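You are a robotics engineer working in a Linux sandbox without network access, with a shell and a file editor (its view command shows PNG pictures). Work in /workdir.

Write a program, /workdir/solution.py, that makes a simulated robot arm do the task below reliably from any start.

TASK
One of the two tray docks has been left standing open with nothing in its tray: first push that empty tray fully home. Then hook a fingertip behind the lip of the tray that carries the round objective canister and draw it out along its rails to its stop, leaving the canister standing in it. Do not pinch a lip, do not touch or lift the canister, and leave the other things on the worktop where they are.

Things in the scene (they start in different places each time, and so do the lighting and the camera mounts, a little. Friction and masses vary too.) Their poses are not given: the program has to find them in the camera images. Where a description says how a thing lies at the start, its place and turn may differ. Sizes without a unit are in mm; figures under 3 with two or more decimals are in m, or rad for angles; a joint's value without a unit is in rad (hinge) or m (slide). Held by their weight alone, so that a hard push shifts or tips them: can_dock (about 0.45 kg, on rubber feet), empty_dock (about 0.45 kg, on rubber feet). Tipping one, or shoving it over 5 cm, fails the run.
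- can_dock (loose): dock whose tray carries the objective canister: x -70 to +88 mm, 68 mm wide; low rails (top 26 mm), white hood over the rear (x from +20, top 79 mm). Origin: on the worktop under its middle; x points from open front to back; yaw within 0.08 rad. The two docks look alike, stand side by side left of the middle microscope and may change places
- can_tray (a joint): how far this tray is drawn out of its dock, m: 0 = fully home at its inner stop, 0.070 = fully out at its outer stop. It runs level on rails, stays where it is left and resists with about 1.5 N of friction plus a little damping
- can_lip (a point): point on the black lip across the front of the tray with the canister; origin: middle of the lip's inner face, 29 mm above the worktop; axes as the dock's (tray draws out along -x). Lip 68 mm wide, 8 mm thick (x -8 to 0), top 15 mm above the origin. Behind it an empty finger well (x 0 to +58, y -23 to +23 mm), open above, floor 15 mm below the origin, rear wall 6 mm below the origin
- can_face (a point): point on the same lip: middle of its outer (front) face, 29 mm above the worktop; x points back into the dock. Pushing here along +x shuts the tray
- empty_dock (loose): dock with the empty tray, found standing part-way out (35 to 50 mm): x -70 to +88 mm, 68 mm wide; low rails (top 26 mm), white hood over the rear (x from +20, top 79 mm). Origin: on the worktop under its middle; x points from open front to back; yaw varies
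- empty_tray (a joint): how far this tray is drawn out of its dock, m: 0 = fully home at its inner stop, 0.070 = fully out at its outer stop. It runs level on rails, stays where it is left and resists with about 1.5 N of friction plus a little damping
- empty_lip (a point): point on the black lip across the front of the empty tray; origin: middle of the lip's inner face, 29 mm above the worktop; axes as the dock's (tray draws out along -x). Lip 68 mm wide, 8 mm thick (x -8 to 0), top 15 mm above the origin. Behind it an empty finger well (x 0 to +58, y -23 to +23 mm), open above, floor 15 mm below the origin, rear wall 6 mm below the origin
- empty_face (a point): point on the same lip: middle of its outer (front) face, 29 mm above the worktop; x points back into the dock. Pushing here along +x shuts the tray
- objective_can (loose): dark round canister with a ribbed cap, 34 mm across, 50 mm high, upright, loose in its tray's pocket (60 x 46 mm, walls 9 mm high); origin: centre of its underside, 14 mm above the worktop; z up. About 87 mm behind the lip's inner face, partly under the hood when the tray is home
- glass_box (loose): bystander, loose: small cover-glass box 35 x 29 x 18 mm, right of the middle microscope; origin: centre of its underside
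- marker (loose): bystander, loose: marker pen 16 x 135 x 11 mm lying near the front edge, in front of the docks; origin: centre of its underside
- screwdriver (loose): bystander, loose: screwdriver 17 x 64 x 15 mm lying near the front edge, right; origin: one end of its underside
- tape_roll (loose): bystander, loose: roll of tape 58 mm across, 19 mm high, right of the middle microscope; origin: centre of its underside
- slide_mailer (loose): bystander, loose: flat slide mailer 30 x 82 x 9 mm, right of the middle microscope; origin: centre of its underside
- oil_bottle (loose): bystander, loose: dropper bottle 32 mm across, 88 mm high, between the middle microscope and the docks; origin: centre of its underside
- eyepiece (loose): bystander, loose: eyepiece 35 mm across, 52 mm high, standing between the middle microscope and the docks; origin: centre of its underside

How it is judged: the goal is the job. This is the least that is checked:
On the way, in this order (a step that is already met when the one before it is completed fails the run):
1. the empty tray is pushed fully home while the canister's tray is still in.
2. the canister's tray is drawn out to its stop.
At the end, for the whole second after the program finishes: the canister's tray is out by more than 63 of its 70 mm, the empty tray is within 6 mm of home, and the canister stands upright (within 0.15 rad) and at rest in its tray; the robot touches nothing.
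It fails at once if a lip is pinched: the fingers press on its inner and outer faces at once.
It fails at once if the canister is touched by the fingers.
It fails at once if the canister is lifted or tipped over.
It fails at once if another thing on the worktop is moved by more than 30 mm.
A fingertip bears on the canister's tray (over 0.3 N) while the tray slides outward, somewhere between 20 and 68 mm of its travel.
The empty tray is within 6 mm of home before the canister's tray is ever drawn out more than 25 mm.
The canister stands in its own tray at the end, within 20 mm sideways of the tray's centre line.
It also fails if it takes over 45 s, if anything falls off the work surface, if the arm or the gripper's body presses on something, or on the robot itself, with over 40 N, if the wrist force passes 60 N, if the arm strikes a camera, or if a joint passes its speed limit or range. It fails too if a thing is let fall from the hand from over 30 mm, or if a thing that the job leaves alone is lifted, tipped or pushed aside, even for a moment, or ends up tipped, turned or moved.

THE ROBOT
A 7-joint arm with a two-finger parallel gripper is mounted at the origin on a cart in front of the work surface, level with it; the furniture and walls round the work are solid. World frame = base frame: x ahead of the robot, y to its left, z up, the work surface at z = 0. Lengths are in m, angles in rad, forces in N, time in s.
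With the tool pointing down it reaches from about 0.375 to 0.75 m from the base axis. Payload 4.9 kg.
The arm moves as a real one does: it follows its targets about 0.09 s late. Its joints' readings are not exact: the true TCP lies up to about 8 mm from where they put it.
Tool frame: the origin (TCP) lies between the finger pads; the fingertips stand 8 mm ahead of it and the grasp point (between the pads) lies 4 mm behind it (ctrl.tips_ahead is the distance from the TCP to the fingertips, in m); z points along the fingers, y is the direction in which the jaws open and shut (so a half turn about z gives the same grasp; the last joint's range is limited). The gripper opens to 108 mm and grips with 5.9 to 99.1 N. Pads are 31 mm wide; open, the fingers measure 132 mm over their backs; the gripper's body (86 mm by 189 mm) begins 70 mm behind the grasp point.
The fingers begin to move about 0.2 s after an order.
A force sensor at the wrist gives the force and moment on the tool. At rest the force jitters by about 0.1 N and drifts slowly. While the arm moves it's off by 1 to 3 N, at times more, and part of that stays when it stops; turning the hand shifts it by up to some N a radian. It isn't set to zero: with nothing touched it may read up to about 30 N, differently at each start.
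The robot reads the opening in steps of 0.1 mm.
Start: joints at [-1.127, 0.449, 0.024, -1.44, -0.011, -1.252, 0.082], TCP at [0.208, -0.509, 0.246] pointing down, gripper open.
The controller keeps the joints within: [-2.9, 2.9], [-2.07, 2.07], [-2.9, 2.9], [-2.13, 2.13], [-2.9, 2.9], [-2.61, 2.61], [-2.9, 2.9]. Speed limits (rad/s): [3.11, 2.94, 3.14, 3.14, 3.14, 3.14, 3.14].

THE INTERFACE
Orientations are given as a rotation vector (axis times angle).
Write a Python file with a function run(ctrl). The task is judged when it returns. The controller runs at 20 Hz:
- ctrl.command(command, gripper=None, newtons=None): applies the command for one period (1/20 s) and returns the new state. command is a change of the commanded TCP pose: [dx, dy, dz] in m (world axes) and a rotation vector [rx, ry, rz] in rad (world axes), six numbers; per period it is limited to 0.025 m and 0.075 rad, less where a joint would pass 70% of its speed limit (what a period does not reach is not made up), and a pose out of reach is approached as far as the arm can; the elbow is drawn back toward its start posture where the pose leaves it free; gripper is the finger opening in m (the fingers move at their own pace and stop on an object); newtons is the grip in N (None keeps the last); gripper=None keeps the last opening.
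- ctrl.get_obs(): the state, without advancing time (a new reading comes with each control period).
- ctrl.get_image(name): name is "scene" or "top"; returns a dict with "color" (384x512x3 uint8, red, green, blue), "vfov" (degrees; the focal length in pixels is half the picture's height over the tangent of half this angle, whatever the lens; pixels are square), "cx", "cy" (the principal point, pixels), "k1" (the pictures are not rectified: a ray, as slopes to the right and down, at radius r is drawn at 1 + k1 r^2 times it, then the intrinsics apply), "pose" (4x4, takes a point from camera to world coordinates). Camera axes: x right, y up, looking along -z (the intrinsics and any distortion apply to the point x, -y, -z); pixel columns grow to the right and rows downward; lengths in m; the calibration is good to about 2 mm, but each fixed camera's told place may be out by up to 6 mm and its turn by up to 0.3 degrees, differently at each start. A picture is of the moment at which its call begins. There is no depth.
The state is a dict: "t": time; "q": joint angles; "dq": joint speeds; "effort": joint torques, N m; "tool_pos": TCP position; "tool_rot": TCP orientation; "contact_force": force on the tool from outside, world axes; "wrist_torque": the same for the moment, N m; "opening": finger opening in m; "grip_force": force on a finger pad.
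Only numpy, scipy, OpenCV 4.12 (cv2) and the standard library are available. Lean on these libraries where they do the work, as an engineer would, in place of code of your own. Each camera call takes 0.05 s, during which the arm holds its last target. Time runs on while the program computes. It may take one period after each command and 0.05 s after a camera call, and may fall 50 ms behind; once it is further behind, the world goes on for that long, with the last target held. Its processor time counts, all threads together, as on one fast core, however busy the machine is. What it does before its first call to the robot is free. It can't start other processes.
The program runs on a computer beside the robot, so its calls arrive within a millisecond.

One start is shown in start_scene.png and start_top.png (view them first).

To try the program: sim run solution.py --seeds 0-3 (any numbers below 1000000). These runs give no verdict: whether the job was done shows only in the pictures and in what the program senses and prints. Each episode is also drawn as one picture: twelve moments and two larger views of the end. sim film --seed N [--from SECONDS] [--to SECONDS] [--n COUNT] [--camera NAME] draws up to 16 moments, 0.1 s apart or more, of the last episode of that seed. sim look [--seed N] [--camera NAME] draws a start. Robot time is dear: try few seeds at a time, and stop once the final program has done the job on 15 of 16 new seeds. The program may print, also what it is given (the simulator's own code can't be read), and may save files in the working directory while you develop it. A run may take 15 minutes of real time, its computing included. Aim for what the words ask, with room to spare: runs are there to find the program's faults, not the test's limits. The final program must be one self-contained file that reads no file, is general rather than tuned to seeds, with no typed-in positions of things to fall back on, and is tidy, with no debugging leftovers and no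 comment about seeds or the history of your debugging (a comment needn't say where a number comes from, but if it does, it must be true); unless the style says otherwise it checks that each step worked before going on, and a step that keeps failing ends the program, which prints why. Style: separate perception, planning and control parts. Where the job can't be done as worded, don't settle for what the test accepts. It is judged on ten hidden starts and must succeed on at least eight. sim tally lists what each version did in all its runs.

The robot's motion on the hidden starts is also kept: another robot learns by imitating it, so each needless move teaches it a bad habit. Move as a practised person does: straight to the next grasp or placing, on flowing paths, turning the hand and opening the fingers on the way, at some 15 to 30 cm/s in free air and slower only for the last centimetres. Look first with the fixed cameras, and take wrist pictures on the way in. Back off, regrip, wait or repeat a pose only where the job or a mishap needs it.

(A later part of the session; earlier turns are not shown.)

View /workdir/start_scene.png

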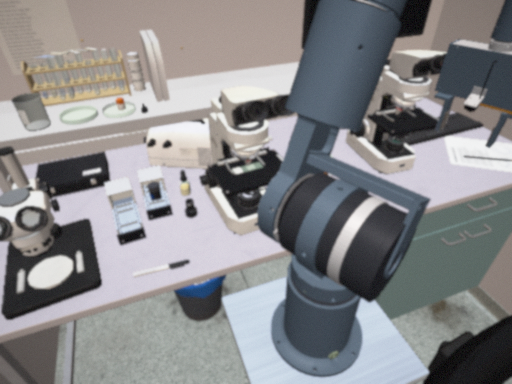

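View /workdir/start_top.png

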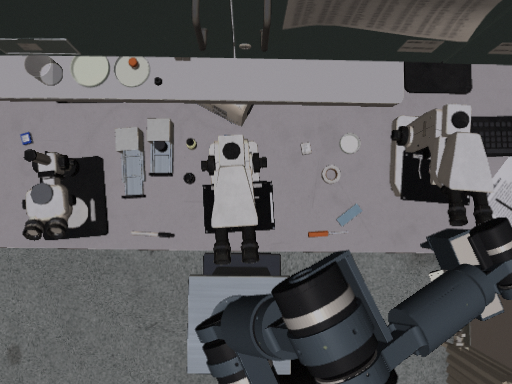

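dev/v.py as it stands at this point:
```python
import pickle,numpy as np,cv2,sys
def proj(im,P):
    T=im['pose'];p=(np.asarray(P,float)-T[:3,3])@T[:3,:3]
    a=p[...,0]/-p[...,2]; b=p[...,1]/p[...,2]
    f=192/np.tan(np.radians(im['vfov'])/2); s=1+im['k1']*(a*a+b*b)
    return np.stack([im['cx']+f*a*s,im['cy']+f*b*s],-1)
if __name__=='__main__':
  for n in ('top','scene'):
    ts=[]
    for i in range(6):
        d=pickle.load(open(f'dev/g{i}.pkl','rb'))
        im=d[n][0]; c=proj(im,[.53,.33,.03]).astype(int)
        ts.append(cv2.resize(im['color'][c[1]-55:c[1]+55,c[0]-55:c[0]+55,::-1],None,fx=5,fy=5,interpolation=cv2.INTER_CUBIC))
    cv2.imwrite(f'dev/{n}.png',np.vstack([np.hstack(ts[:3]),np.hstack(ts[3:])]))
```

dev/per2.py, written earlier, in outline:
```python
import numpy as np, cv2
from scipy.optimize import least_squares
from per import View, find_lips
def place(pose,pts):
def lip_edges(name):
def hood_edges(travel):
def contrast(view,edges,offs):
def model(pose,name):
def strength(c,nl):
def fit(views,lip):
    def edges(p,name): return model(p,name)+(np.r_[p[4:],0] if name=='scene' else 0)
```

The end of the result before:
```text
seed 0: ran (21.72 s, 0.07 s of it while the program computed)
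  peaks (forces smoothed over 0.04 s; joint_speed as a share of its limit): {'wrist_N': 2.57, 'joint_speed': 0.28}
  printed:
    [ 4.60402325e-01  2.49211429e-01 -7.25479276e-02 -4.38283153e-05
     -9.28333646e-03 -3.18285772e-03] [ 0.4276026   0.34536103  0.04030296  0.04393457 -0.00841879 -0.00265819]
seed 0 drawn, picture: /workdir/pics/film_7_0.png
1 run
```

```bash
cd /workdir; cat > dev/pl.py <<'E'
import pickle,numpy as np,cv2,sys
from v import proj
np.set_printoptions(linewidth=200,suppress=True,precision=2)
L,I,can,emp=pickle.load(open(sys.argv[1],'rb'))
for k,(tag,p,o) in enumerate(L):
    if tag in('push','pull') or k%4==0: print(tag,round(o['t'],2),p*1000,(o['tool_pos']-p)*1000,o['contact_force']-L[0][2]['contact_force'],o['q'] if tag=='tr' else '',round(o['opening'],4))
rows=[]
for n in ('scene','top'):
    ts=[]
    for tag,o,ims in I[1:7]:
        im=ims[n]; c=proj(im,[.44,.3,.07]).astype(int)
        a=im['color'][c[1]-55:c[1]+55,c[0]-55:c[0]+55,::-1]; a=cv2.resize(a,None,fx=5,fy=5,interpolation=cv2.INTER_CUBIC)
        q=(proj(im,o['tool_pos']-[0,0,.008])-c+55+.5)*5; cv2.circle(a,tuple(q.astype(int)),2,(0,0,255),-1); ts.append(a)
    cv2.imwrite(f'dev/{n}.png',np.vstack([np.hstack(ts[:3]),np.hstack(ts[3:])]))
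E
python3 dev/pl.py dev/x0.pkl
```

View /workdir/pics/film_7_0.png

View /workdir/dev/scene.png

View /workdir/dev/top.png

```text
tr 0.23 [ 208.22 -508.02  247.25] [-0.29 -0.95 -0.9 ] [0. 0. 0.] [-1.13  0.45  0.02 -1.44 -0.01 -1.25  0.08] 0.1076
tr 0.42 [ 211.78 -496.01  258.95] [-2.49 -7.37 -7.3 ] [-0.78 -0.82  0.01] [-1.12  0.44  0.02 -1.45 -0.01 -1.26  0.09] 0.1046
tr 0.62 [ 220.4  -467.    287.22] [ -4.32 -14.09 -13.53] [-0.89 -0.3  -0.67] [-1.09  0.39  0.02 -1.46 -0.01 -1.3   0.13] 0.0802
tr 0.82 [ 232.61 -425.87  327.32] [ -5.38 -17.9  -16.56] [-0.78 -0.41  0.32] [-1.03  0.3   0.02 -1.47 -0.01 -1.36  0.19] 0.0539
tr 1.02 [ 245.57 -383.6   367.24] [ -6.34 -17.84 -15.79] [1.03 0.55 0.32] [-0.97  0.22  0.02 -1.47 -0.01 -1.45  0.28] 0.0275
tr 1.23 [ 262.53 -337.74  401.19] [ -8.24 -19.58 -12.83] [ 0.04 -0.07  0.41] [-0.9   0.15  0.04 -1.46 -0.01 -1.53  0.38] 0.0027
tr 1.43 [ 284.1  -288.54  426.77] [-10.27 -20.91  -9.06] [-0.07 -0.42 -0.5 ] [-0.82  0.09  0.07 -1.45 -0.01 -1.6   0.52] 0.0004
tr 1.62 [ 309.79 -237.35  442.92] [-12.26 -21.9   -4.85] [-0.01  0.59  1.39] [-0.73  0.04  0.12 -1.44 -0.01 -1.66  0.67] 0.0004
tr 1.82 [ 333.17 -195.18  449.1 ] [ -9.74 -15.42  -0.52] [0.38 0.85 0.7 ] [-0.64  0.01  0.17 -1.44 -0.   -1.68  0.84] 0.0004
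tr 2.02 [ 345.63 -173.95  449.98] [-4.74 -5.95  0.89] [ 0.87  0.82 -0.12] [-0.57  0.01  0.2  -1.44 -0.   -1.69  0.95] 0.0004
tr 2.23 [ 353.35 -160.59  450.  ] [-4.93 -5.98  1.45] [-0.47 -0.49  0.42] [-0.53  0.01  0.2  -1.44 -0.   -1.69  1.02] 0.0004
tr 2.42 [ 368.78 -126.79  450.  ] [ -8.61 -16.97   1.3 ] [-0.13 -0.82 -0.22] [-0.48  0.01  0.21 -1.44 -0.   -1.69  1.12] 0.0004
tr 2.62 [383.89 -71.69 450.  ] [ -6.4  -25.4    1.06] [ 0.67 -0.84  0.17] [-0.4   0.01  0.26 -1.44 -0.   -1.69  1.28] 0.0004
tr 2.83 [389.83 -12.46 450.  ] [ -2.39 -25.8    1.22] [0.3  0.36 0.42] [-0.29 -0.    0.31 -1.45 -0.   -1.69  1.45] 0.0004
tr 3.02 [390.    47.12 450.  ] [ -0.95 -26.04   1.43] [ 0.09 -1.11  1.52] [-0.19 -0.01  0.35 -1.46  0.   -1.69  1.63] 0.0004
tr 3.23 [389.86 106.61 447.71] [ -1.73 -25.68   3.55] [ 0.09 -1.09  0.93] [-0.08 -0.    0.4  -1.45  0.   -1.69  1.8 ] 0.0004
tr 3.42 [389.01 164.43 433.85] [ -0.94 -24.72   9.4 ] [-0.17 -0.11  1.35] [ 0.03  0.02  0.45 -1.45 -0.01 -1.67  1.97] 0.0004
tr 3.62 [387.42 217.92 407.89] [ -0.45 -22.57  14.69] [-0.22 -0.3  -0.41] [ 0.13  0.06  0.48 -1.47 -0.03 -1.62  2.12] 0.0004
tr 3.83 [385.49 268.53 376.51] [ -0.36 -22.24  16.01] [ 1.2 -0.4  0.5] [ 0.24  0.11  0.5  -1.49 -0.06 -1.55  2.26] 0.0004
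tr 4.03 [383.78 313.67 339.44] [ -0.33 -17.78  19.94] [0.05 0.93 0.95] [ 0.34  0.18  0.5  -1.51 -0.09 -1.47  2.37] 0.0004
tr 4.22 [382.83 338.54 290.64] [-1.13 -7.56 24.52] [ 0.45 -0.3   1.09] [ 0.42  0.24  0.49 -1.55 -0.12 -1.37  2.45] 0.0004
tr 4.42 [382.64 343.55 231.75] [-1.19  0.58 28.02] [-0.49  0.4   0.18] [ 0.48  0.3   0.44 -1.63 -0.13 -1.24  2.48] 0.0004
tr 4.62 [382.64 343.55 175.34] [-0.74  0.41 25.63] [ 1.07 -0.66 -0.21] [ 0.52  0.36  0.39 -1.72 -0.15 -1.09  2.49] 0.0004
tr 4.83 [382.64 343.55 139.85] [-1.07  0.04 14.75] [ 0.48 -0.14 -1.06] [ 0.56  0.41  0.35 -1.78 -0.17 -0.98  2.5 ] 0.0004
tr 5.03 [382.64 343.55 128.  ] [-0.58 -0.07  4.36] [ 0.4  -0.21 -0.58] [ 0.58  0.45  0.31 -1.8  -0.17 -0.92  2.5 ] 0.0004
rest 5.22 [382.64 343.55 128.  ] [-0.23 -0.4   0.95] [ 0.35 -0.34  0.36]  0.0004
rest 5.42 [382.64 343.55 128.  ] [ 0.13 -0.2   0.76] [ 0.22 -0.19  0.29]  0.0004
down 5.72 [382.64 343.55 116.95] [0.82 0.65 7.82] [ 0.84 -0.41  1.62]  0.0004
down 5.92 [382.64 343.55  97.55] [ 0.15 -0.18  8.15] [ 0.66 -0.24  0.91]  0.0004
down 6.12 [382.64 343.55  78.15] [-0.06 -0.15  7.96] [0.19 0.07 0.42]  0.0004
down 6.33 [382.64 343.55  58.75] [ 0.06 -0.13  8.23] [-0.17 -0.45  0.98]  0.0004
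down 6.53 [382.64 343.55  40.85] [ 0.01 -0.18  6.85] [-0.05 -0.64 -0.07]  0.0004
rest 6.72 [382.64 343.55  38.  ] [-0.68 -0.85 -0.54] [ 0.5  -0.06 -0.06]  0.0004
rest 6.92 [382.64 343.55  38.  ] [ 0.01 -0.25  0.44] [0.13 0.17 0.52]  0.0004
push 7.17 [383.45 343.58  38.  ] [-0.61 -0.14  0.33] [-0.04 -0.02  0.23]  0.0004
push 7.22 [385.5  343.66  38.  ] [-2.37  0.08  0.31] [-0.23  0.11  0.18]  0.0004
push 7.28 [387.98 343.76  38.  ] [-3.8   0.22  0.39] [-0.28 -0.11  0.08]  0.0004
push 7.33 [390.46 343.86  38.  ] [-4.35  0.39  0.47] [0.25 0.01 0.36]  0.0004
push 7.38 [392.94 343.96  38.  ] [-4.34  0.43  0.43] [0.44 0.03 0.32]  0.0004
push 7.42 [395.42 344.06  38.  ] [-4.21  0.31  0.29] [-0.04  0.1   0.26]  0.0004
push 7.47 [397.9  344.16  38.  ] [-4.17  0.09  0.13] [0.24 0.06 0.16]  0.0004
push 7.53 [400.38 344.26  38.  ] [-4.13 -0.11  0.02] [0.4  0.11 0.18]  0.0004
push 7.58 [402.86 344.36  38.  ] [-4.13 -0.24 -0.04] [ 0.46  0.07 -0.1 ]  0.0004
push 7.62 [405.34 344.46  38.  ] [-4.1  -0.3  -0.02] [ 0.11 -0.03 -0.18]  0.0004
push 7.67 [407.82 344.56  38.  ] [-4.1  -0.31  0.01] [-0.09 -0.06  0.21]  0.0004
push 7.72 [410.3  344.66  38.  ] [-4.09 -0.34  0.06] [-0.03  0.13 -0.01]  0.0004
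push 7.78 [412.78 344.76  38.  ] [-4.06 -0.33  0.08] [0.22 0.08 0.24]  0.0004
push 7.83 [415.26 344.86  38.  ] [-4.3  -0.37  0.08] [-1.29  0.67  0.8 ]  0.0004
push 7.88 [417.74 344.96  38.  ] [-4.51 -0.38  0.04] [-1.45  0.16  1.72]  0.0004
push 7.92 [420.22 345.06  38.  ] [-4.54 -0.41  0.05] [-1.66  0.08  1.69]  0.0004
push 7.97 [422.7  345.16  38.  ] [-4.48 -0.43  0.07] [-1.88 -0.61  1.07]  0.0004
push 8.03 [425.18 345.26  38.  ] [-4.39 -0.44  0.09] [-1.57 -0.49  0.76]  0.0004
push 8.07 [427.66 345.36  38.  ] [-4.33 -0.47  0.08] [-1.46 -0.18  0.95]  0.0004
push 8.12 [430.15 345.46  38.  ] [-4.28 -0.48  0.09] [-1.82 -0.65  1.3 ]  0.0004
push 8.18 [432.63 345.56  38.  ] [-4.26 -0.49  0.09] [-1.81 -0.59  1.13]  0.0004
push 8.22 [435.11 345.66  38.  ] [-4.24 -0.51  0.08] [-1.74 -0.85  1.43]  0.0004
push 8.28 [437.57 345.76  38.  ] [-4.18 -0.53  0.1 ] [-1.42 -1.09  1.04]  0.0004
push 8.32 [439.08 345.82  38.  ] [-3.25 -0.51  0.08] [-1.31 -1.88  1.55]  0.0004
push 8.38 [440.07 345.86  38.  ] [-2.06 -0.47  0.06] [-1.13 -1.56  1.6 ]  0.0004
push 8.43 [441.06 345.9   38.  ] [-1.5  -0.45 -0.01] [-1.13 -1.08  1.9 ]  0.0004
push 8.47 [442.05 345.94  38.  ] [-1.45 -0.43  0.  ] [-1.36 -1.11  1.77]  0.0004
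push 8.53 [443.05 345.98  38.  ] [-1.61 -0.45  0.05] [-1.4  -1.04  0.7 ]  0.0004
push 8.57 [444.04 346.02  38.  ] [-1.77 -0.39  0.08] [-1.34 -1.02 -0.06]  0.0004
push 8.62 [445.03 346.06  38.  ] [-1.81 -0.21  0.12] [-1.34 -1.11 -0.4 ]  0.0004
push 8.68 [446.02 346.1   38.  ] [-1.82 -0.08  0.11] [-1.37 -0.77 -0.5 ]  0.0004
push 8.72 [447.02 346.14  38.  ] [-1.81 -0.07  0.12] [-1.13 -0.58 -0.04]  0.0004
push 8.78 [448.01 346.18  38.  ] [-1.8  -0.08  0.12] [-0.84 -0.59 -0.21]  0.0004
push 8.82 [449.   346.22  38.  ] [-1.75 -0.1   0.12] [-1.41 -0.37 -0.52]  0.0004
push 8.88 [449.99 346.26  38.  ] [-1.71 -0.1   0.12] [-1.46 -0.47 -0.54]  0.0004
push 8.93 [450.98 346.3   38.  ] [-1.69 -0.11  0.14] [-1.56 -0.47 -0.02]  0.0004
push 8.97 [451.98 346.34  38.  ] [-1.67 -0.11  0.14] [-1.44 -0.77 -0.02]  0.0004
push 9.03 [452.97 346.38  38.  ] [-1.65 -0.13  0.14] [-1.5  -0.53 -0.01]  0.0004
push 9.07 [453.96 346.42  38.  ] [-1.64 -0.15  0.13] [-1.54 -0.59 -0.08]  0.0004
push 9.12 [454.95 346.46  38.  ] [-1.65 -0.17  0.14] [-1.4  -0.39  0.02]  0.0004
push 9.18 [455.95 346.5   38.  ] [-1.67 -0.19  0.15] [-1.66 -0.4  -0.04]  0.0004
push 9.22 [456.94 346.54  38.  ] [-1.69 -0.2   0.12] [-1.8  -0.48 -0.22]  0.0004
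push 9.28 [457.93 346.58  38.  ] [-1.68 -0.21  0.13] [-1.59 -0.27  0.25]  0.0004
push 9.32 [458.92 346.62  38.  ] [-1.65 -0.22  0.14] [-1.44 -0.23 -0.04]  0.0004
push 9.38 [459.91 346.66  38.  ] [-1.65 -0.22  0.12] [-1.45 -0.26  0.  ]  0.0004
push 9.43 [460.91 346.7   38.  ] [-1.63 -0.22  0.14] [-1.58 -0.26  0.15]  0.0004
push 9.47 [461.51 346.73  38.  ] [-1.26 -0.22  0.12] [-1.45 -0.46  0.11]  0.0004
rest 9.62 [461.51 346.73  38.  ] [ 0.24 -0.37  0.08] [-1.79  0.2   1.44]  0.0004
rest 9.82 [461.51 346.73  38.  ] [ 0.45 -0.53  0.19] [-0.57 -0.59 -0.52]  0.0004
over 10.12 [455.07 346.47  39.29] [ 5.39  0.1  -1.21] [ 1.32  0.32 -0.01]  0.0004
over 10.32 [438.54 345.8   44.55] [ 5.57 -0.34 -3.31] [ 0.18 -0.3  -0.01]  0.0004
over 10.53 [436.53 345.72  65.2 ] [ -0.81   0.08 -11.03] [-0.1  -0.41 -0.3 ]  0.0004
over 10.72 [438.3  342.16  95.86] [ -1.29   2.79 -11.08] [ 0.68 -0.18  1.06]  0.0004
over 10.93 [447.54 323.54 107.75] [-5.02 10.73 -2.54] [-0.   -0.24  0.42]  0.0004
over 11.12 [464.61 289.16 108.  ] [-7.44 14.64  0.01] [-0.28 -0.47  0.41]  0.0004
over 11.32 [479.28 259.6  104.8 ] [-4.74  8.93  2.46] [-0.09 -1.31  0.33]  0.0004
over 11.53 [485.09 247.89  85.56] [-0.72  2.68 11.26] [ 0.49 -0.86  0.57]  0.0004
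over 11.72 [485.34 247.4   68.73] [-0.76 -0.4   4.09] [ 0.52 -0.67 -0.09]  0.0004
rest 11.93 [485.34 247.4   68.  ] [-0.44 -0.26 -0.73] [ 0.61 -0.3   0.38]  0.0004
rest 12.12 [485.34 247.4   68.  ] [-0.14 -0.17 -0.01] [ 0.6  -0.3   0.33]  0.0004
in 12.43 [485.34 247.4   63.4 ] [0.75 0.26 4.24] [0.43 0.1  0.7 ]  0.0004
in 12.62 [485.34 247.4   55.49] [ 0.26 -0.03  3.89] [ 0.3  -0.14  0.29]  0.0004
in 12.82 [485.34 247.4   47.58] [ 0.06 -0.15  3.42] [ 0.47 -0.17  0.32]  0.0004
in 13.03 [485.34 247.4   41.  ] [ 0.03 -0.19  2.19] [ 0.65 -0.63  0.07]  0.0004
rest 13.22 [485.34 247.4   41.  ] [-0.18 -0.3  -0.24] [ 0.4  -0.3   0.39]  0.0004
rest 13.43 [485.34 247.4   41.  ] [-0.22 -0.31 -0.22] [ 0.43 -0.18  0.43]  0.0004
pull 13.57 [484.44 247.46  41.  ] [ 0.67 -0.39 -0.21] [ 0.4  -0.42  0.16]  0.0004
pull 13.62 [482.52 247.6   41.  ] [ 2.51 -0.35 -0.15] [ 0.79 -0.23  0.27]  0.0004
pull 13.68 [480.06 247.78  41.  ] [ 3.97 -0.44 -0.2 ] [ 1.14 -0.11  0.43]  0.0004
pull 13.72 [477.6  247.96  41.  ] [ 4.36 -0.59 -0.27] [ 0.41 -0.17  0.1 ]  0.0004
pull 13.78 [475.14 248.14  41.  ] [ 4.24 -0.72 -0.21] [ 0.47 -0.42  0.57]  0.0004
pull 13.82 [472.68 248.32  41.  ] [ 4.09 -0.64 -0.05] [ 0.03 -0.38  0.18]  0.0004
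pull 13.88 [470.22 248.5   41.  ] [ 4.09 -0.47  0.15] [ 0.1  -0.01  0.3 ]  0.0004
pull 13.93 [467.75 248.68  41.  ] [ 4.39 -0.34  0.3 ] [ 2.25 -0.59 -0.98]  0.0004
pull 13.97 [465.29 248.86  41.  ] [ 4.55 -0.27  0.36] [ 1.67 -0.41 -0.32]  0.0004
pull 14.03 [462.83 249.03  41.  ] [ 4.49 -0.35  0.34] [ 1.75 -0.64 -0.81]  0.0004
pull 14.07 [460.37 249.21  41.  ] [ 4.43 -0.38  0.3 ] [ 2.37 -0.12  0.17]  0.0004
pull 14.12 [457.91 249.39  41.  ] [ 4.44 -0.32  0.3 ] [ 2.26 -0.2  -0.05]  0.0004
pull 14.18 [455.45 249.57  41.  ] [ 4.44 -0.35  0.3 ] [2.14 0.02 0.16]  0.0004
pull 14.22 [452.99 249.75  41.  ] [ 4.42 -0.31  0.28] [2.39 0.1  0.12]  0.0004
pull 14.28 [450.53 249.93  41.  ] [ 4.37 -0.31  0.25] [ 2.3  -0.27  0.27]  0.0004
pull 14.32 [448.07 250.11  41.  ] [ 4.37 -0.32  0.25] [2.33 0.21 0.37]  0.0004
pull 14.38 [445.61 250.29  41.  ] [ 4.36 -0.29  0.26] [ 2.4  -0.18  0.78]  0.0004
pull 14.43 [443.15 250.47  41.  ] [ 4.34 -0.27  0.24] [2.2  0.25 0.51]  0.0004
pull 14.47 [440.69 250.64  41.  ] [ 4.35 -0.26  0.25] [2.38 0.43 0.89]  0.0004
pull 14.53 [438.23 250.82  41.  ] [ 4.34 -0.28  0.23] [2.44 0.44 1.16]  0.0004
pull 14.57 [435.77 251.    41.  ] [ 4.29 -0.33  0.22] [2.27 0.11 1.16]  0.0004
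pull 14.62 [433.31 251.18  41.  ] [ 4.29 -0.36  0.22] [2.25 0.03 1.07]  0.0004
pull 14.68 [430.85 251.36  41.  ] [ 4.28 -0.38  0.22] [2.37 0.32 1.09]  0.0004
pull 14.72 [428.39 251.54  41.  ] [ 4.26 -0.44  0.21] [ 2.21 -0.16  1.46]  0.0004
pull 14.78 [425.93 251.72  41.  ] [ 4.24 -0.46  0.18] [ 2.46 -0.07  1.88]  0.0004
pull 14.82 [423.47 251.9   41.  ] [ 4.22 -0.5   0.18] [1.96 0.1  1.35]  0.0004
pull 14.88 [421.01 252.07  41.  ] [ 4.21 -0.54  0.17] [ 2.32 -0.42  0.75]  0.0004
pull 14.93 [418.55 252.25  41.  ] [ 4.17 -0.54  0.13] [ 2.35 -0.44  0.65]  0.0004
pull 14.97 [416.16 252.43  41.  ] [ 4.08 -0.52  0.13] [2.04 0.12 0.75]  0.0004
pull 15.03 [414.83 252.52  41.  ] [ 3.   -0.45  0.13] [ 1.81 -0.3   0.44]  0.0004
pull 15.07 [413.84 252.6   41.  ] [ 1.92 -0.36  0.17] [ 1.55 -0.1   0.86]  0.0004
pull 15.12 [412.86 252.67  41.  ] [ 1.51 -0.28  0.23] [ 1.53 -0.4   0.68]  0.0004
pull 15.18 [411.88 252.74  41.  ] [ 1.51 -0.27  0.21] [ 1.83 -0.49  0.71]  0.0004
pull 15.22 [410.89 252.81  41.  ] [ 1.65 -0.33  0.17] [ 2.06 -0.36  0.7 ]  0.0004
pull 15.28 [409.91 252.88  41.  ] [ 1.74 -0.34  0.09] [ 2.19 -0.33  0.39]  0.0004
pull 15.32 [408.92 252.95  41.  ] [ 1.77 -0.36  0.04] [ 1.94 -0.14  0.23]  0.0004
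pull 15.38 [407.94 253.02  41.  ] [ 1.77 -0.34  0.02] [ 2.25 -0.34  0.41]  0.0004
pull 15.43 [406.95 253.1   41.  ] [ 1.76 -0.35  0.04] [ 2.32 -0.13  0.44]  0.0004
pull 15.47 [405.97 253.17  41.  ] [ 1.74 -0.34  0.06] [ 2.05 -0.2   0.23]  0.0004
pull 15.53 [404.99 253.24  41.  ] [ 1.74 -0.34  0.09] [ 1.91 -0.25  0.12]  0.0004
pull 15.57 [404.   253.31  41.  ] [ 1.74 -0.31  0.1 ] [ 2.05 -0.5   0.31]  0.0004
pull 15.62 [403.02 253.38  41.  ] [ 1.71 -0.33  0.09] [ 2.6  -0.09  0.16]  0.0004
pull 15.68 [402.03 253.45  41.  ] [ 1.71 -0.32  0.11] [ 2.58 -0.22  0.07]  0.0004
pull 15.72 [401.05 253.52  41.  ] [ 1.7  -0.32  0.11] [ 2.5  -0.13  0.17]  0.0004
pull 15.78 [400.07 253.6   41.  ] [ 1.68 -0.32  0.11] [ 2.26  0.   -0.04]  0.0004
pull 15.82 [399.08 253.67  41.  ] [ 1.69 -0.31  0.11] [ 2.17 -0.1  -0.11]  0.0004
pull 15.88 [398.1  253.74  41.  ] [ 1.71 -0.3   0.13] [ 2.5  -0.42 -0.14]  0.0004
pull 15.93 [397.11 253.81  41.  ] [ 1.78 -0.34  0.14] [ 2.66 -0.27 -0.51]  0.0004
pull 15.97 [396.13 253.88  41.  ] [ 1.8  -0.36  0.14] [ 2.51 -0.14 -0.34]  0.0004
pull 16.02 [395.14 253.95  41.  ] [ 1.76 -0.35  0.13] [ 2.63 -0.6  -0.16]  0.0004
pull 16.07 [394.16 254.03  41.  ] [ 1.77 -0.34  0.13] [ 2.64 -0.42 -0.12]  0.0004
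pull 16.12 [393.18 254.1   41.  ] [ 1.77 -0.31  0.15] [ 2.66 -0.34 -0.41]  0.0004
pull 16.18 [392.58 254.14  41.  ] [ 1.36 -0.27  0.14] [ 2.36 -0.37 -0.23]  0.0004
rest 16.32 [392.58 254.14  41.  ] [-0.03 -0.06  0.23] [ 2.27 -0.46 -0.05]  0.0004
rest 16.52 [392.58 254.14  41.  ] [-0.05 -0.17  0.27] [ 1.95  0.18 -0.42]  0.0004
up 16.82 [399.2  253.66  42.11] [-5.67  0.27 -0.43] [-0.31  0.11  0.38]  0.0004
up 17.02 [410.48 252.84  50.76] [-2.66  0.01 -5.35] [ 1.01 -0.1   0.45]  0.0004
up 17.23 [410.53 252.84  80.52] [ -0.94  -0.93 -16.55] [ 0.54 -0.45 -0.99]  0.0004
up 17.43 [410.53 252.84 120.46] [ -0.1   -0.25 -17.19] [-0.02  0.07 -0.49]  0.0004
up 17.62 [410.97 250.41 168.18] [ -0.75   1.73 -22.8 ] [ 0.61  0.96 -1.33]  0.0004
up 17.82 [412.78 240.32 227.18] [ -1.35   5.28 -25.35] [ 0.96 -0.22  0.43]  0.0004
up 18.02 [414.69 229.66 286.1 ] [ -0.98   4.64 -24.8 ] [-0.43 -0.35 -0.28]  0.0004
up 18.23 [416.6  218.99 345.02] [ -1.01   4.46 -24.77] [-0.13 -1.26  0.1 ]  0.0004
up 18.43 [418.38 208.37 401.07] [ -0.89   4.46 -22.2 ] [-0.35  0.23  1.36]  0.0004
up 18.62 [418.53 187.94 435.04] [  0.17  10.67 -11.9 ] [-0.01  1.15  0.38]  0.0004
up 18.82 [416.71 151.08 449.46] [ 1.11 18.44 -4.26] [0.28 2.   0.97]  0.0004
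up 19.02 [412.94  94.14 450.  ] [ 1.74 26.01  0.78] [-0.1  -0.14  0.08]  0.0004
up 19.23 [408.96  34.37 450.  ] [ 1.52 25.53  1.25] [-0.5   0.17  1.16]  0.0004
up 19.43 [404.97 -25.39 450.  ] [ 1.5  25.6   1.25] [ 0.4   0.08 -0.27]  0.0004
up 19.62 [401.79 -73.1  450.  ] [ 0.19 17.4   1.3 ] [ 0.26 -0.37  0.26]  0.0004
up 19.82 [400.23 -96.51 450.  ] [-0.26  6.35  0.97] [ 0.04 -1.32 -0.02]  0.0004
rest 20.02 [ 400. -100.  450.] [-0.37 -0.18  0.53] [ 0.19 -0.54  0.46]  0.0004
rest 20.23 [ 400. -100.  450.] [0.56 0.75 0.1 ] [0.34 0.   0.27]  0.0004
```

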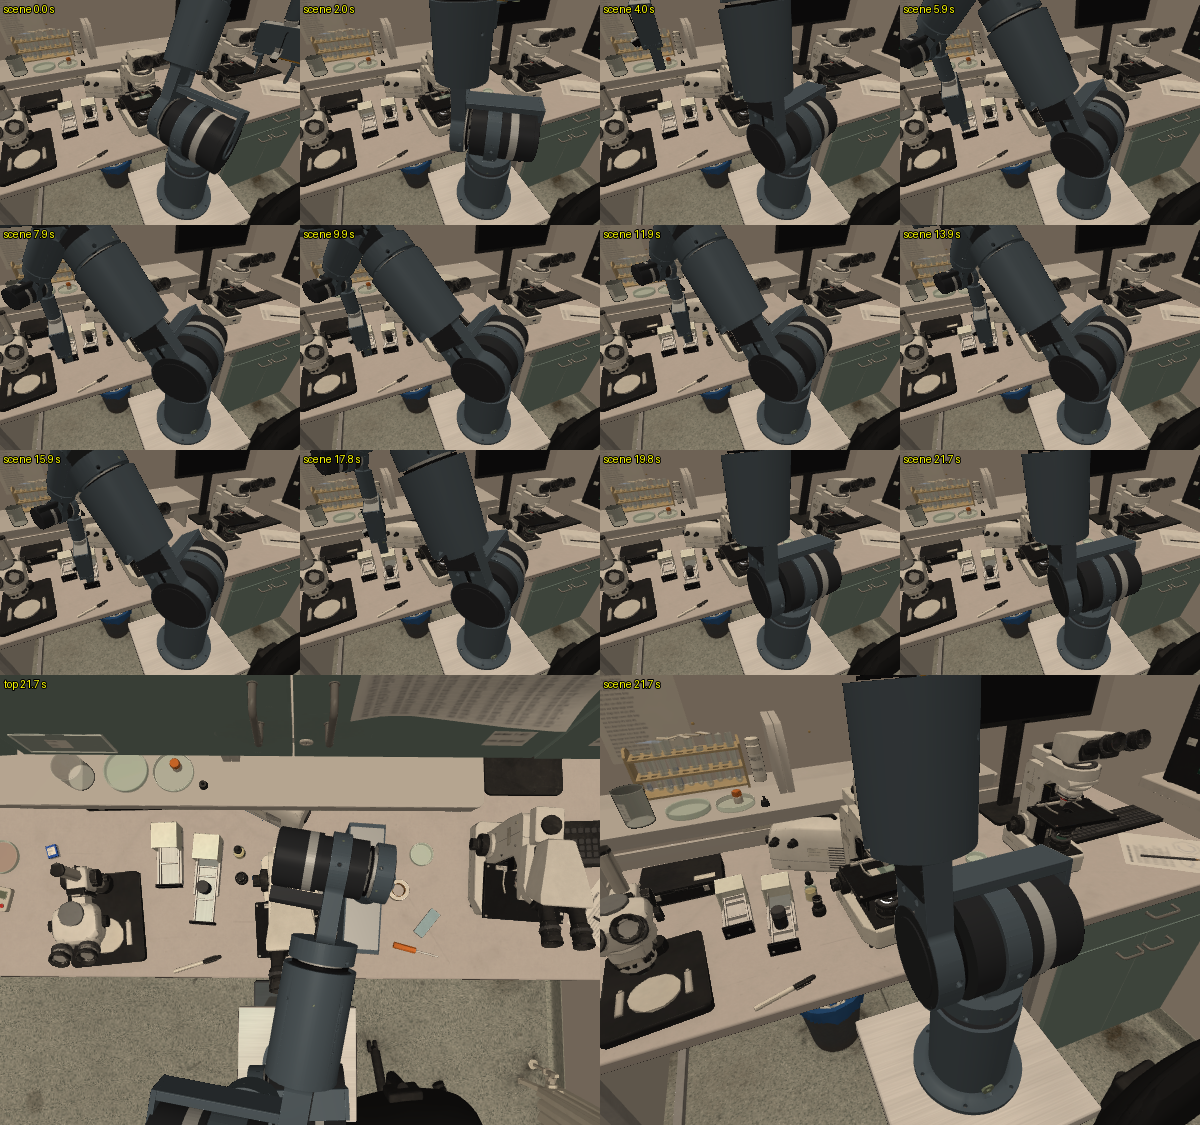

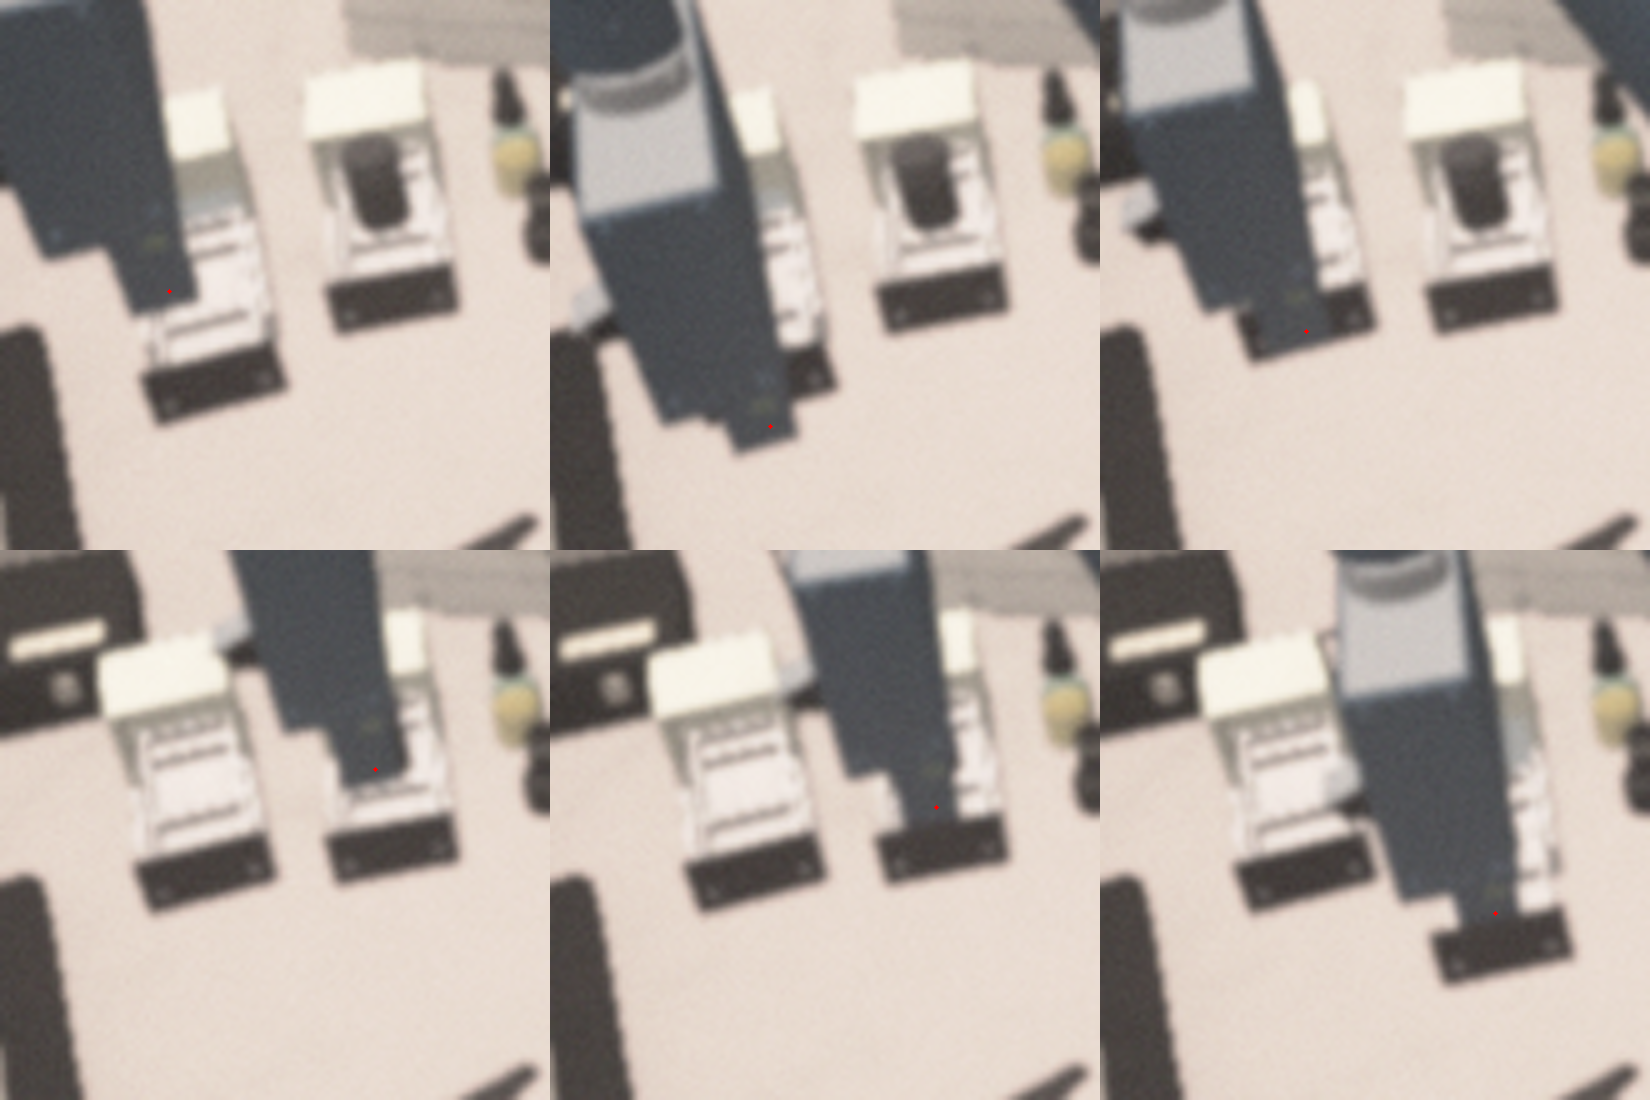

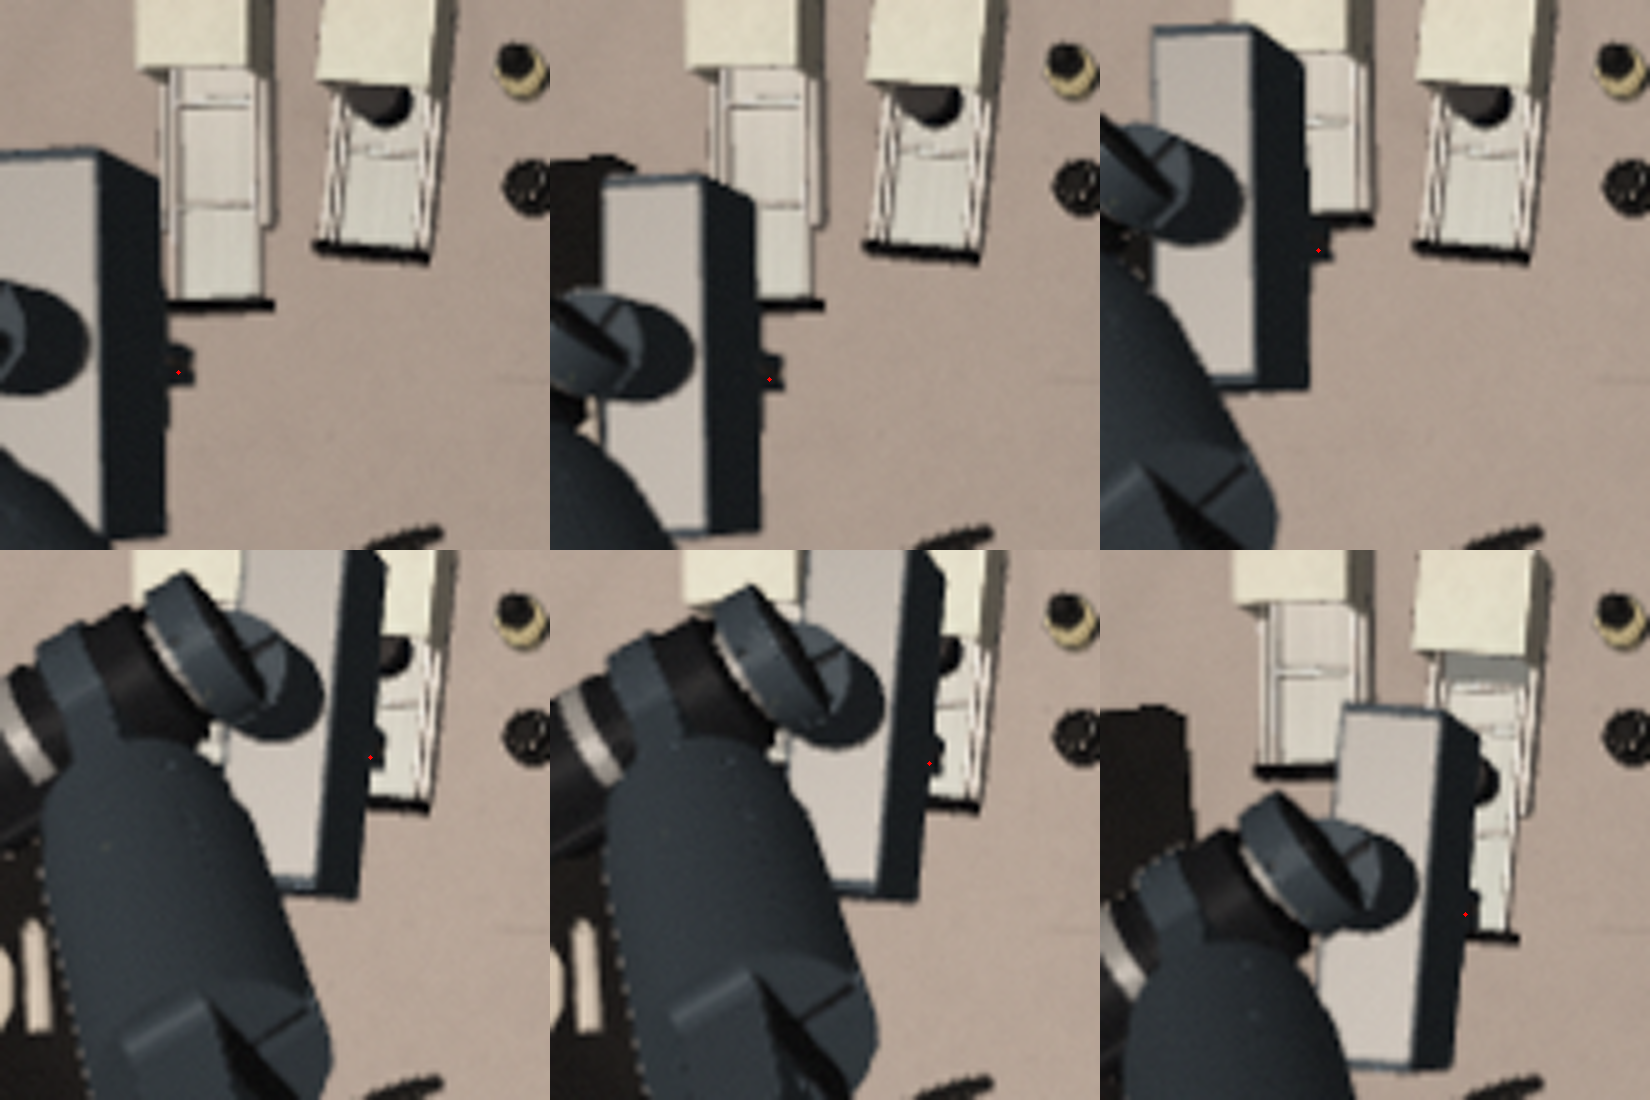

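```bash
cd /workdir; cat > dev/a1.py <<'E'
import pickle,numpy as np,cv2,sys
from per2 import *
np.set_printoptions(linewidth=200,suppress=True,precision=4)
L,I,can,emp=pickle.load(open('dev/x0.pkl','rb'))
for tag,o,ims in (I[0],I[-1]):
    V={k:View(v) for k,v in ims.items()}
    for l in find_lips(V['top'],2):
        p=fit(V,l)[0]; print(tag,p,'hood',place(p,np.array([p[3],0,0])))
for tag,p,o in L:
    if tag in('push','pull'): print(tag,o['tool_pos'][0].round(4),o['wrist_torque']-L[0][2]['wrist_torque'],o['effort'],o['grip_force'],o['opening'])
E
python3 dev/a1.py | awk 'NR<5||NR%3==0'
```

```text
start [ 0.4318  0.3467  0.0403  0.0431 -0.0084 -0.0027] hood [0.4749 0.3484 0.    ]
start [ 0.465   0.2508 -0.0726 -0.0008 -0.0093 -0.0032] hood [0.4642 0.2509 0.    ]
end [ 0.4837  0.3483  0.0527  0.0004 -0.0086 -0.0028] hood [0.4841 0.3483 0.    ]
end [ 0.384   0.2562 -0.0617  0.0693 -0.0088 -0.0028] hood [0.4531 0.2519 0.    ]
push 0.3831 [0.0746 0.0201 0.018 ] [ -0.1647 -34.9171  -4.9295  14.4054  -0.0256  -0.4604  -0.0815] 0.0 0.00042300000000000004
push 0.3886 [ 0.0729 -0.023   0.0126] [ -3.9608 -38.3222  -3.481   12.076    0.2726  -0.3148  -0.1734] 0.0 0.00042300000000000004
push 0.3962 [ 0.0578 -0.0298  0.0164] [ -1.9787 -41.1289  -3.4931  12.1745   0.1466  -0.2761  -0.1103] 0.0 0.00042300000000000004
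push 0.4037 [ 0.0711 -0.0264  0.0154] [ -2.0729 -40.9044  -3.5166  12.2055   0.0182  -0.3837  -0.1176] 0.0 0.00042300000000000004
push 0.411 [0.1467 0.3322 0.0005] [ -2.7999 -41.3679  -4.0995  12.7731  -0.4046   0.0815  -0.002 ] 0.8767974970214709 0.00042300000000000004
push 0.4182 [-0.0256  0.3533 -0.0075] [ -2.8374 -41.6674  -3.9554  13.351   -0.1763   0.1267  -0.1153] 0.9197414270420268 0.00042300000000000004
push 0.4259 [-0.0682  0.3396 -0.0154] [ -2.5862 -42.5894  -4.0379  13.4161  -0.2234   0.1389  -0.2552] 0.91521075943092 0.00042300000000000004
push 0.4334 [-0.1513  0.3467 -0.0063] [ -2.4756 -43.1215  -3.7172  13.5906  -0.0608   0.2233  -0.1144] 0.9134977348730899 0.00042300000000000004
push 0.4396 [-0.1332  0.2722 -0.0063] [ -0.0308 -46.3335  -3.851   12.2178  -0.0243   0.1556   0.0323] 0.8222563326216914 0.00042300000000000004
push 0.4423 [-0.1128  0.3238 -0.007 ] [ -2.4781 -43.9307  -3.9129  14.1748  -0.1582   0.2436  -0.0628] 0.8029895969229983 0.00042300000000000004
push 0.4452 [-0.0424  0.3245 -0.0115] [ -2.709  -44.7002  -4.299   13.893   -0.2449   0.1219  -0.1483] 0.8003956147513236 0.00042300000000000004
push 0.4483 [ 0.0064  0.3215 -0.0139] [ -2.5733 -44.9313  -4.3382  13.8175  -0.3131   0.1327  -0.1879] 0.8015467183759029 0.00042300000000000004
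push 0.4513 [ 0.0241  0.3322 -0.0077] [ -2.5889 -45.2041  -4.5111  13.8905  -0.2955   0.1293  -0.0998] 0.8007648118837096 0.00042300000000000004
push 0.4543 [ 0.027   0.3854 -0.0056] [ -2.6137 -45.3512  -4.5642  13.9071  -0.3889   0.1497  -0.1069] 0.9147239333105972 0.00042300000000000004
push 0.4573 [ 0.0258  0.3631 -0.0048] [ -2.731  -45.495   -4.4827  14.0254  -0.2877   0.1882  -0.1375] 0.893647665016033 0.00042300000000000004
push 0.4602 [ 0.0153  0.3676 -0.0095] [ -2.093  -46.4382  -4.7584  13.6039  -0.2219   0.276   -0.0754] 0.9147658020765448 0.00042300000000000004
pull 0.484 [ 0.0682 -0.1069  0.0175] [  6.3374 -57.2527  -5.1562   6.2611   0.1761   0.4037   0.1149] 0.0 0.00042300000000000004
pull 0.4768 [ 0.0763 -0.0355  0.026 ] [  2.4133 -50.9116  -4.7248   9.1876  -0.0122   0.373    0.1463] 0.0 0.00042300000000000004
pull 0.4698 [-0.0014 -0.4198  0.006 ] [  2.8664 -50.3677  -4.2028   8.2324   0.2269  -0.0535   0.1257] 0.8088598016092874 0.00042300000000000004
pull 0.4624 [ 0.0427 -0.4351 -0.0029] [  3.0313 -49.8223  -4.4732   8.0334   0.2328  -0.0463   0.1516] 0.8931045412646199 0.00042300000000000004
pull 0.4549 [ 0.1136 -0.4255 -0.0014] [  2.8021 -48.8928  -4.5014   7.6462   0.3227  -0.0402   0.1112] 0.8996181888323918 0.00042300000000000004
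pull 0.4475 [ 0.1976 -0.4353 -0.014 ] [  2.6426 -48.1629  -4.7097   7.263    0.2571  -0.2249   0.1129] 0.9049260002029769 0.00042300000000000004
pull 0.4401 [ 0.1988 -0.435  -0.0147] [  2.6062 -47.5107  -4.6015   7.1245   0.2231  -0.2465   0.014 ] 0.9082078946357797 0.00042300000000000004
pull 0.4326 [ 0.1639 -0.4238 -0.0126] [  2.7073 -46.8093  -4.5202   6.9245   0.2819  -0.3664   0.1441] 0.9137488015358031 0.00042300000000000004
pull 0.4252 [ 0.1259 -0.4372  0.0016] [  2.9338 -46.5423  -4.3843   6.9431   0.3363  -0.1713   0.0882] 0.908577310497094 0.00042300000000000004
pull 0.4178 [ 0.1058 -0.3919 -0.0037] [  0.684  -44.3371  -4.2381   8.1502   0.4292  -0.2165  -0.0065] 0.8681373671129222 0.00042300000000000004
pull 0.4134 [-0.0076 -0.3658  0.0079] [  1.9938 -44.9189  -4.2956   7.6062   0.4189   0.0939   0.0582] 0.7916048683455301 0.00042300000000000004
pull 0.4107 [ 0.0973 -0.3981  0.0024] [  2.9343 -46.2817  -4.3953   7.0183   0.2883  -0.0408   0.0721] 0.809504658196829 0.00042300000000000004
pull 0.4077 [ 0.1023 -0.3916 -0.0081] [  2.674  -45.719   -4.4623   7.084    0.3247  -0.0696   0.137 ] 0.8063682555950891 0.00042300000000000004
pull 0.4047 [ 0.0811 -0.4037  0.0011] [  2.5372 -45.5562  -4.498    7.0183   0.3973  -0.0944   0.0789] 0.804914923492106 0.00042300000000000004
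pull 0.4017 [ 0.0883 -0.3919  0.0003] [  2.5458 -45.484   -4.4999   7.1289   0.4776  -0.2063   0.0436] 0.8024384556301811 0.00042300000000000004
pull 0.3989 [ 0.0224 -0.499   0.0068] [  2.8968 -45.4155  -4.1211   6.9055   0.4256  -0.082    0.158 ] 1.0213879679577076 0.00042300000000000004
pull 0.3959 [ 0.045  -0.4937  0.0212] [  2.833  -45.1586  -4.2016   6.9347   0.4546  -0.2434   0.1936] 1.0161729722494783 0.00042300000000000004
```

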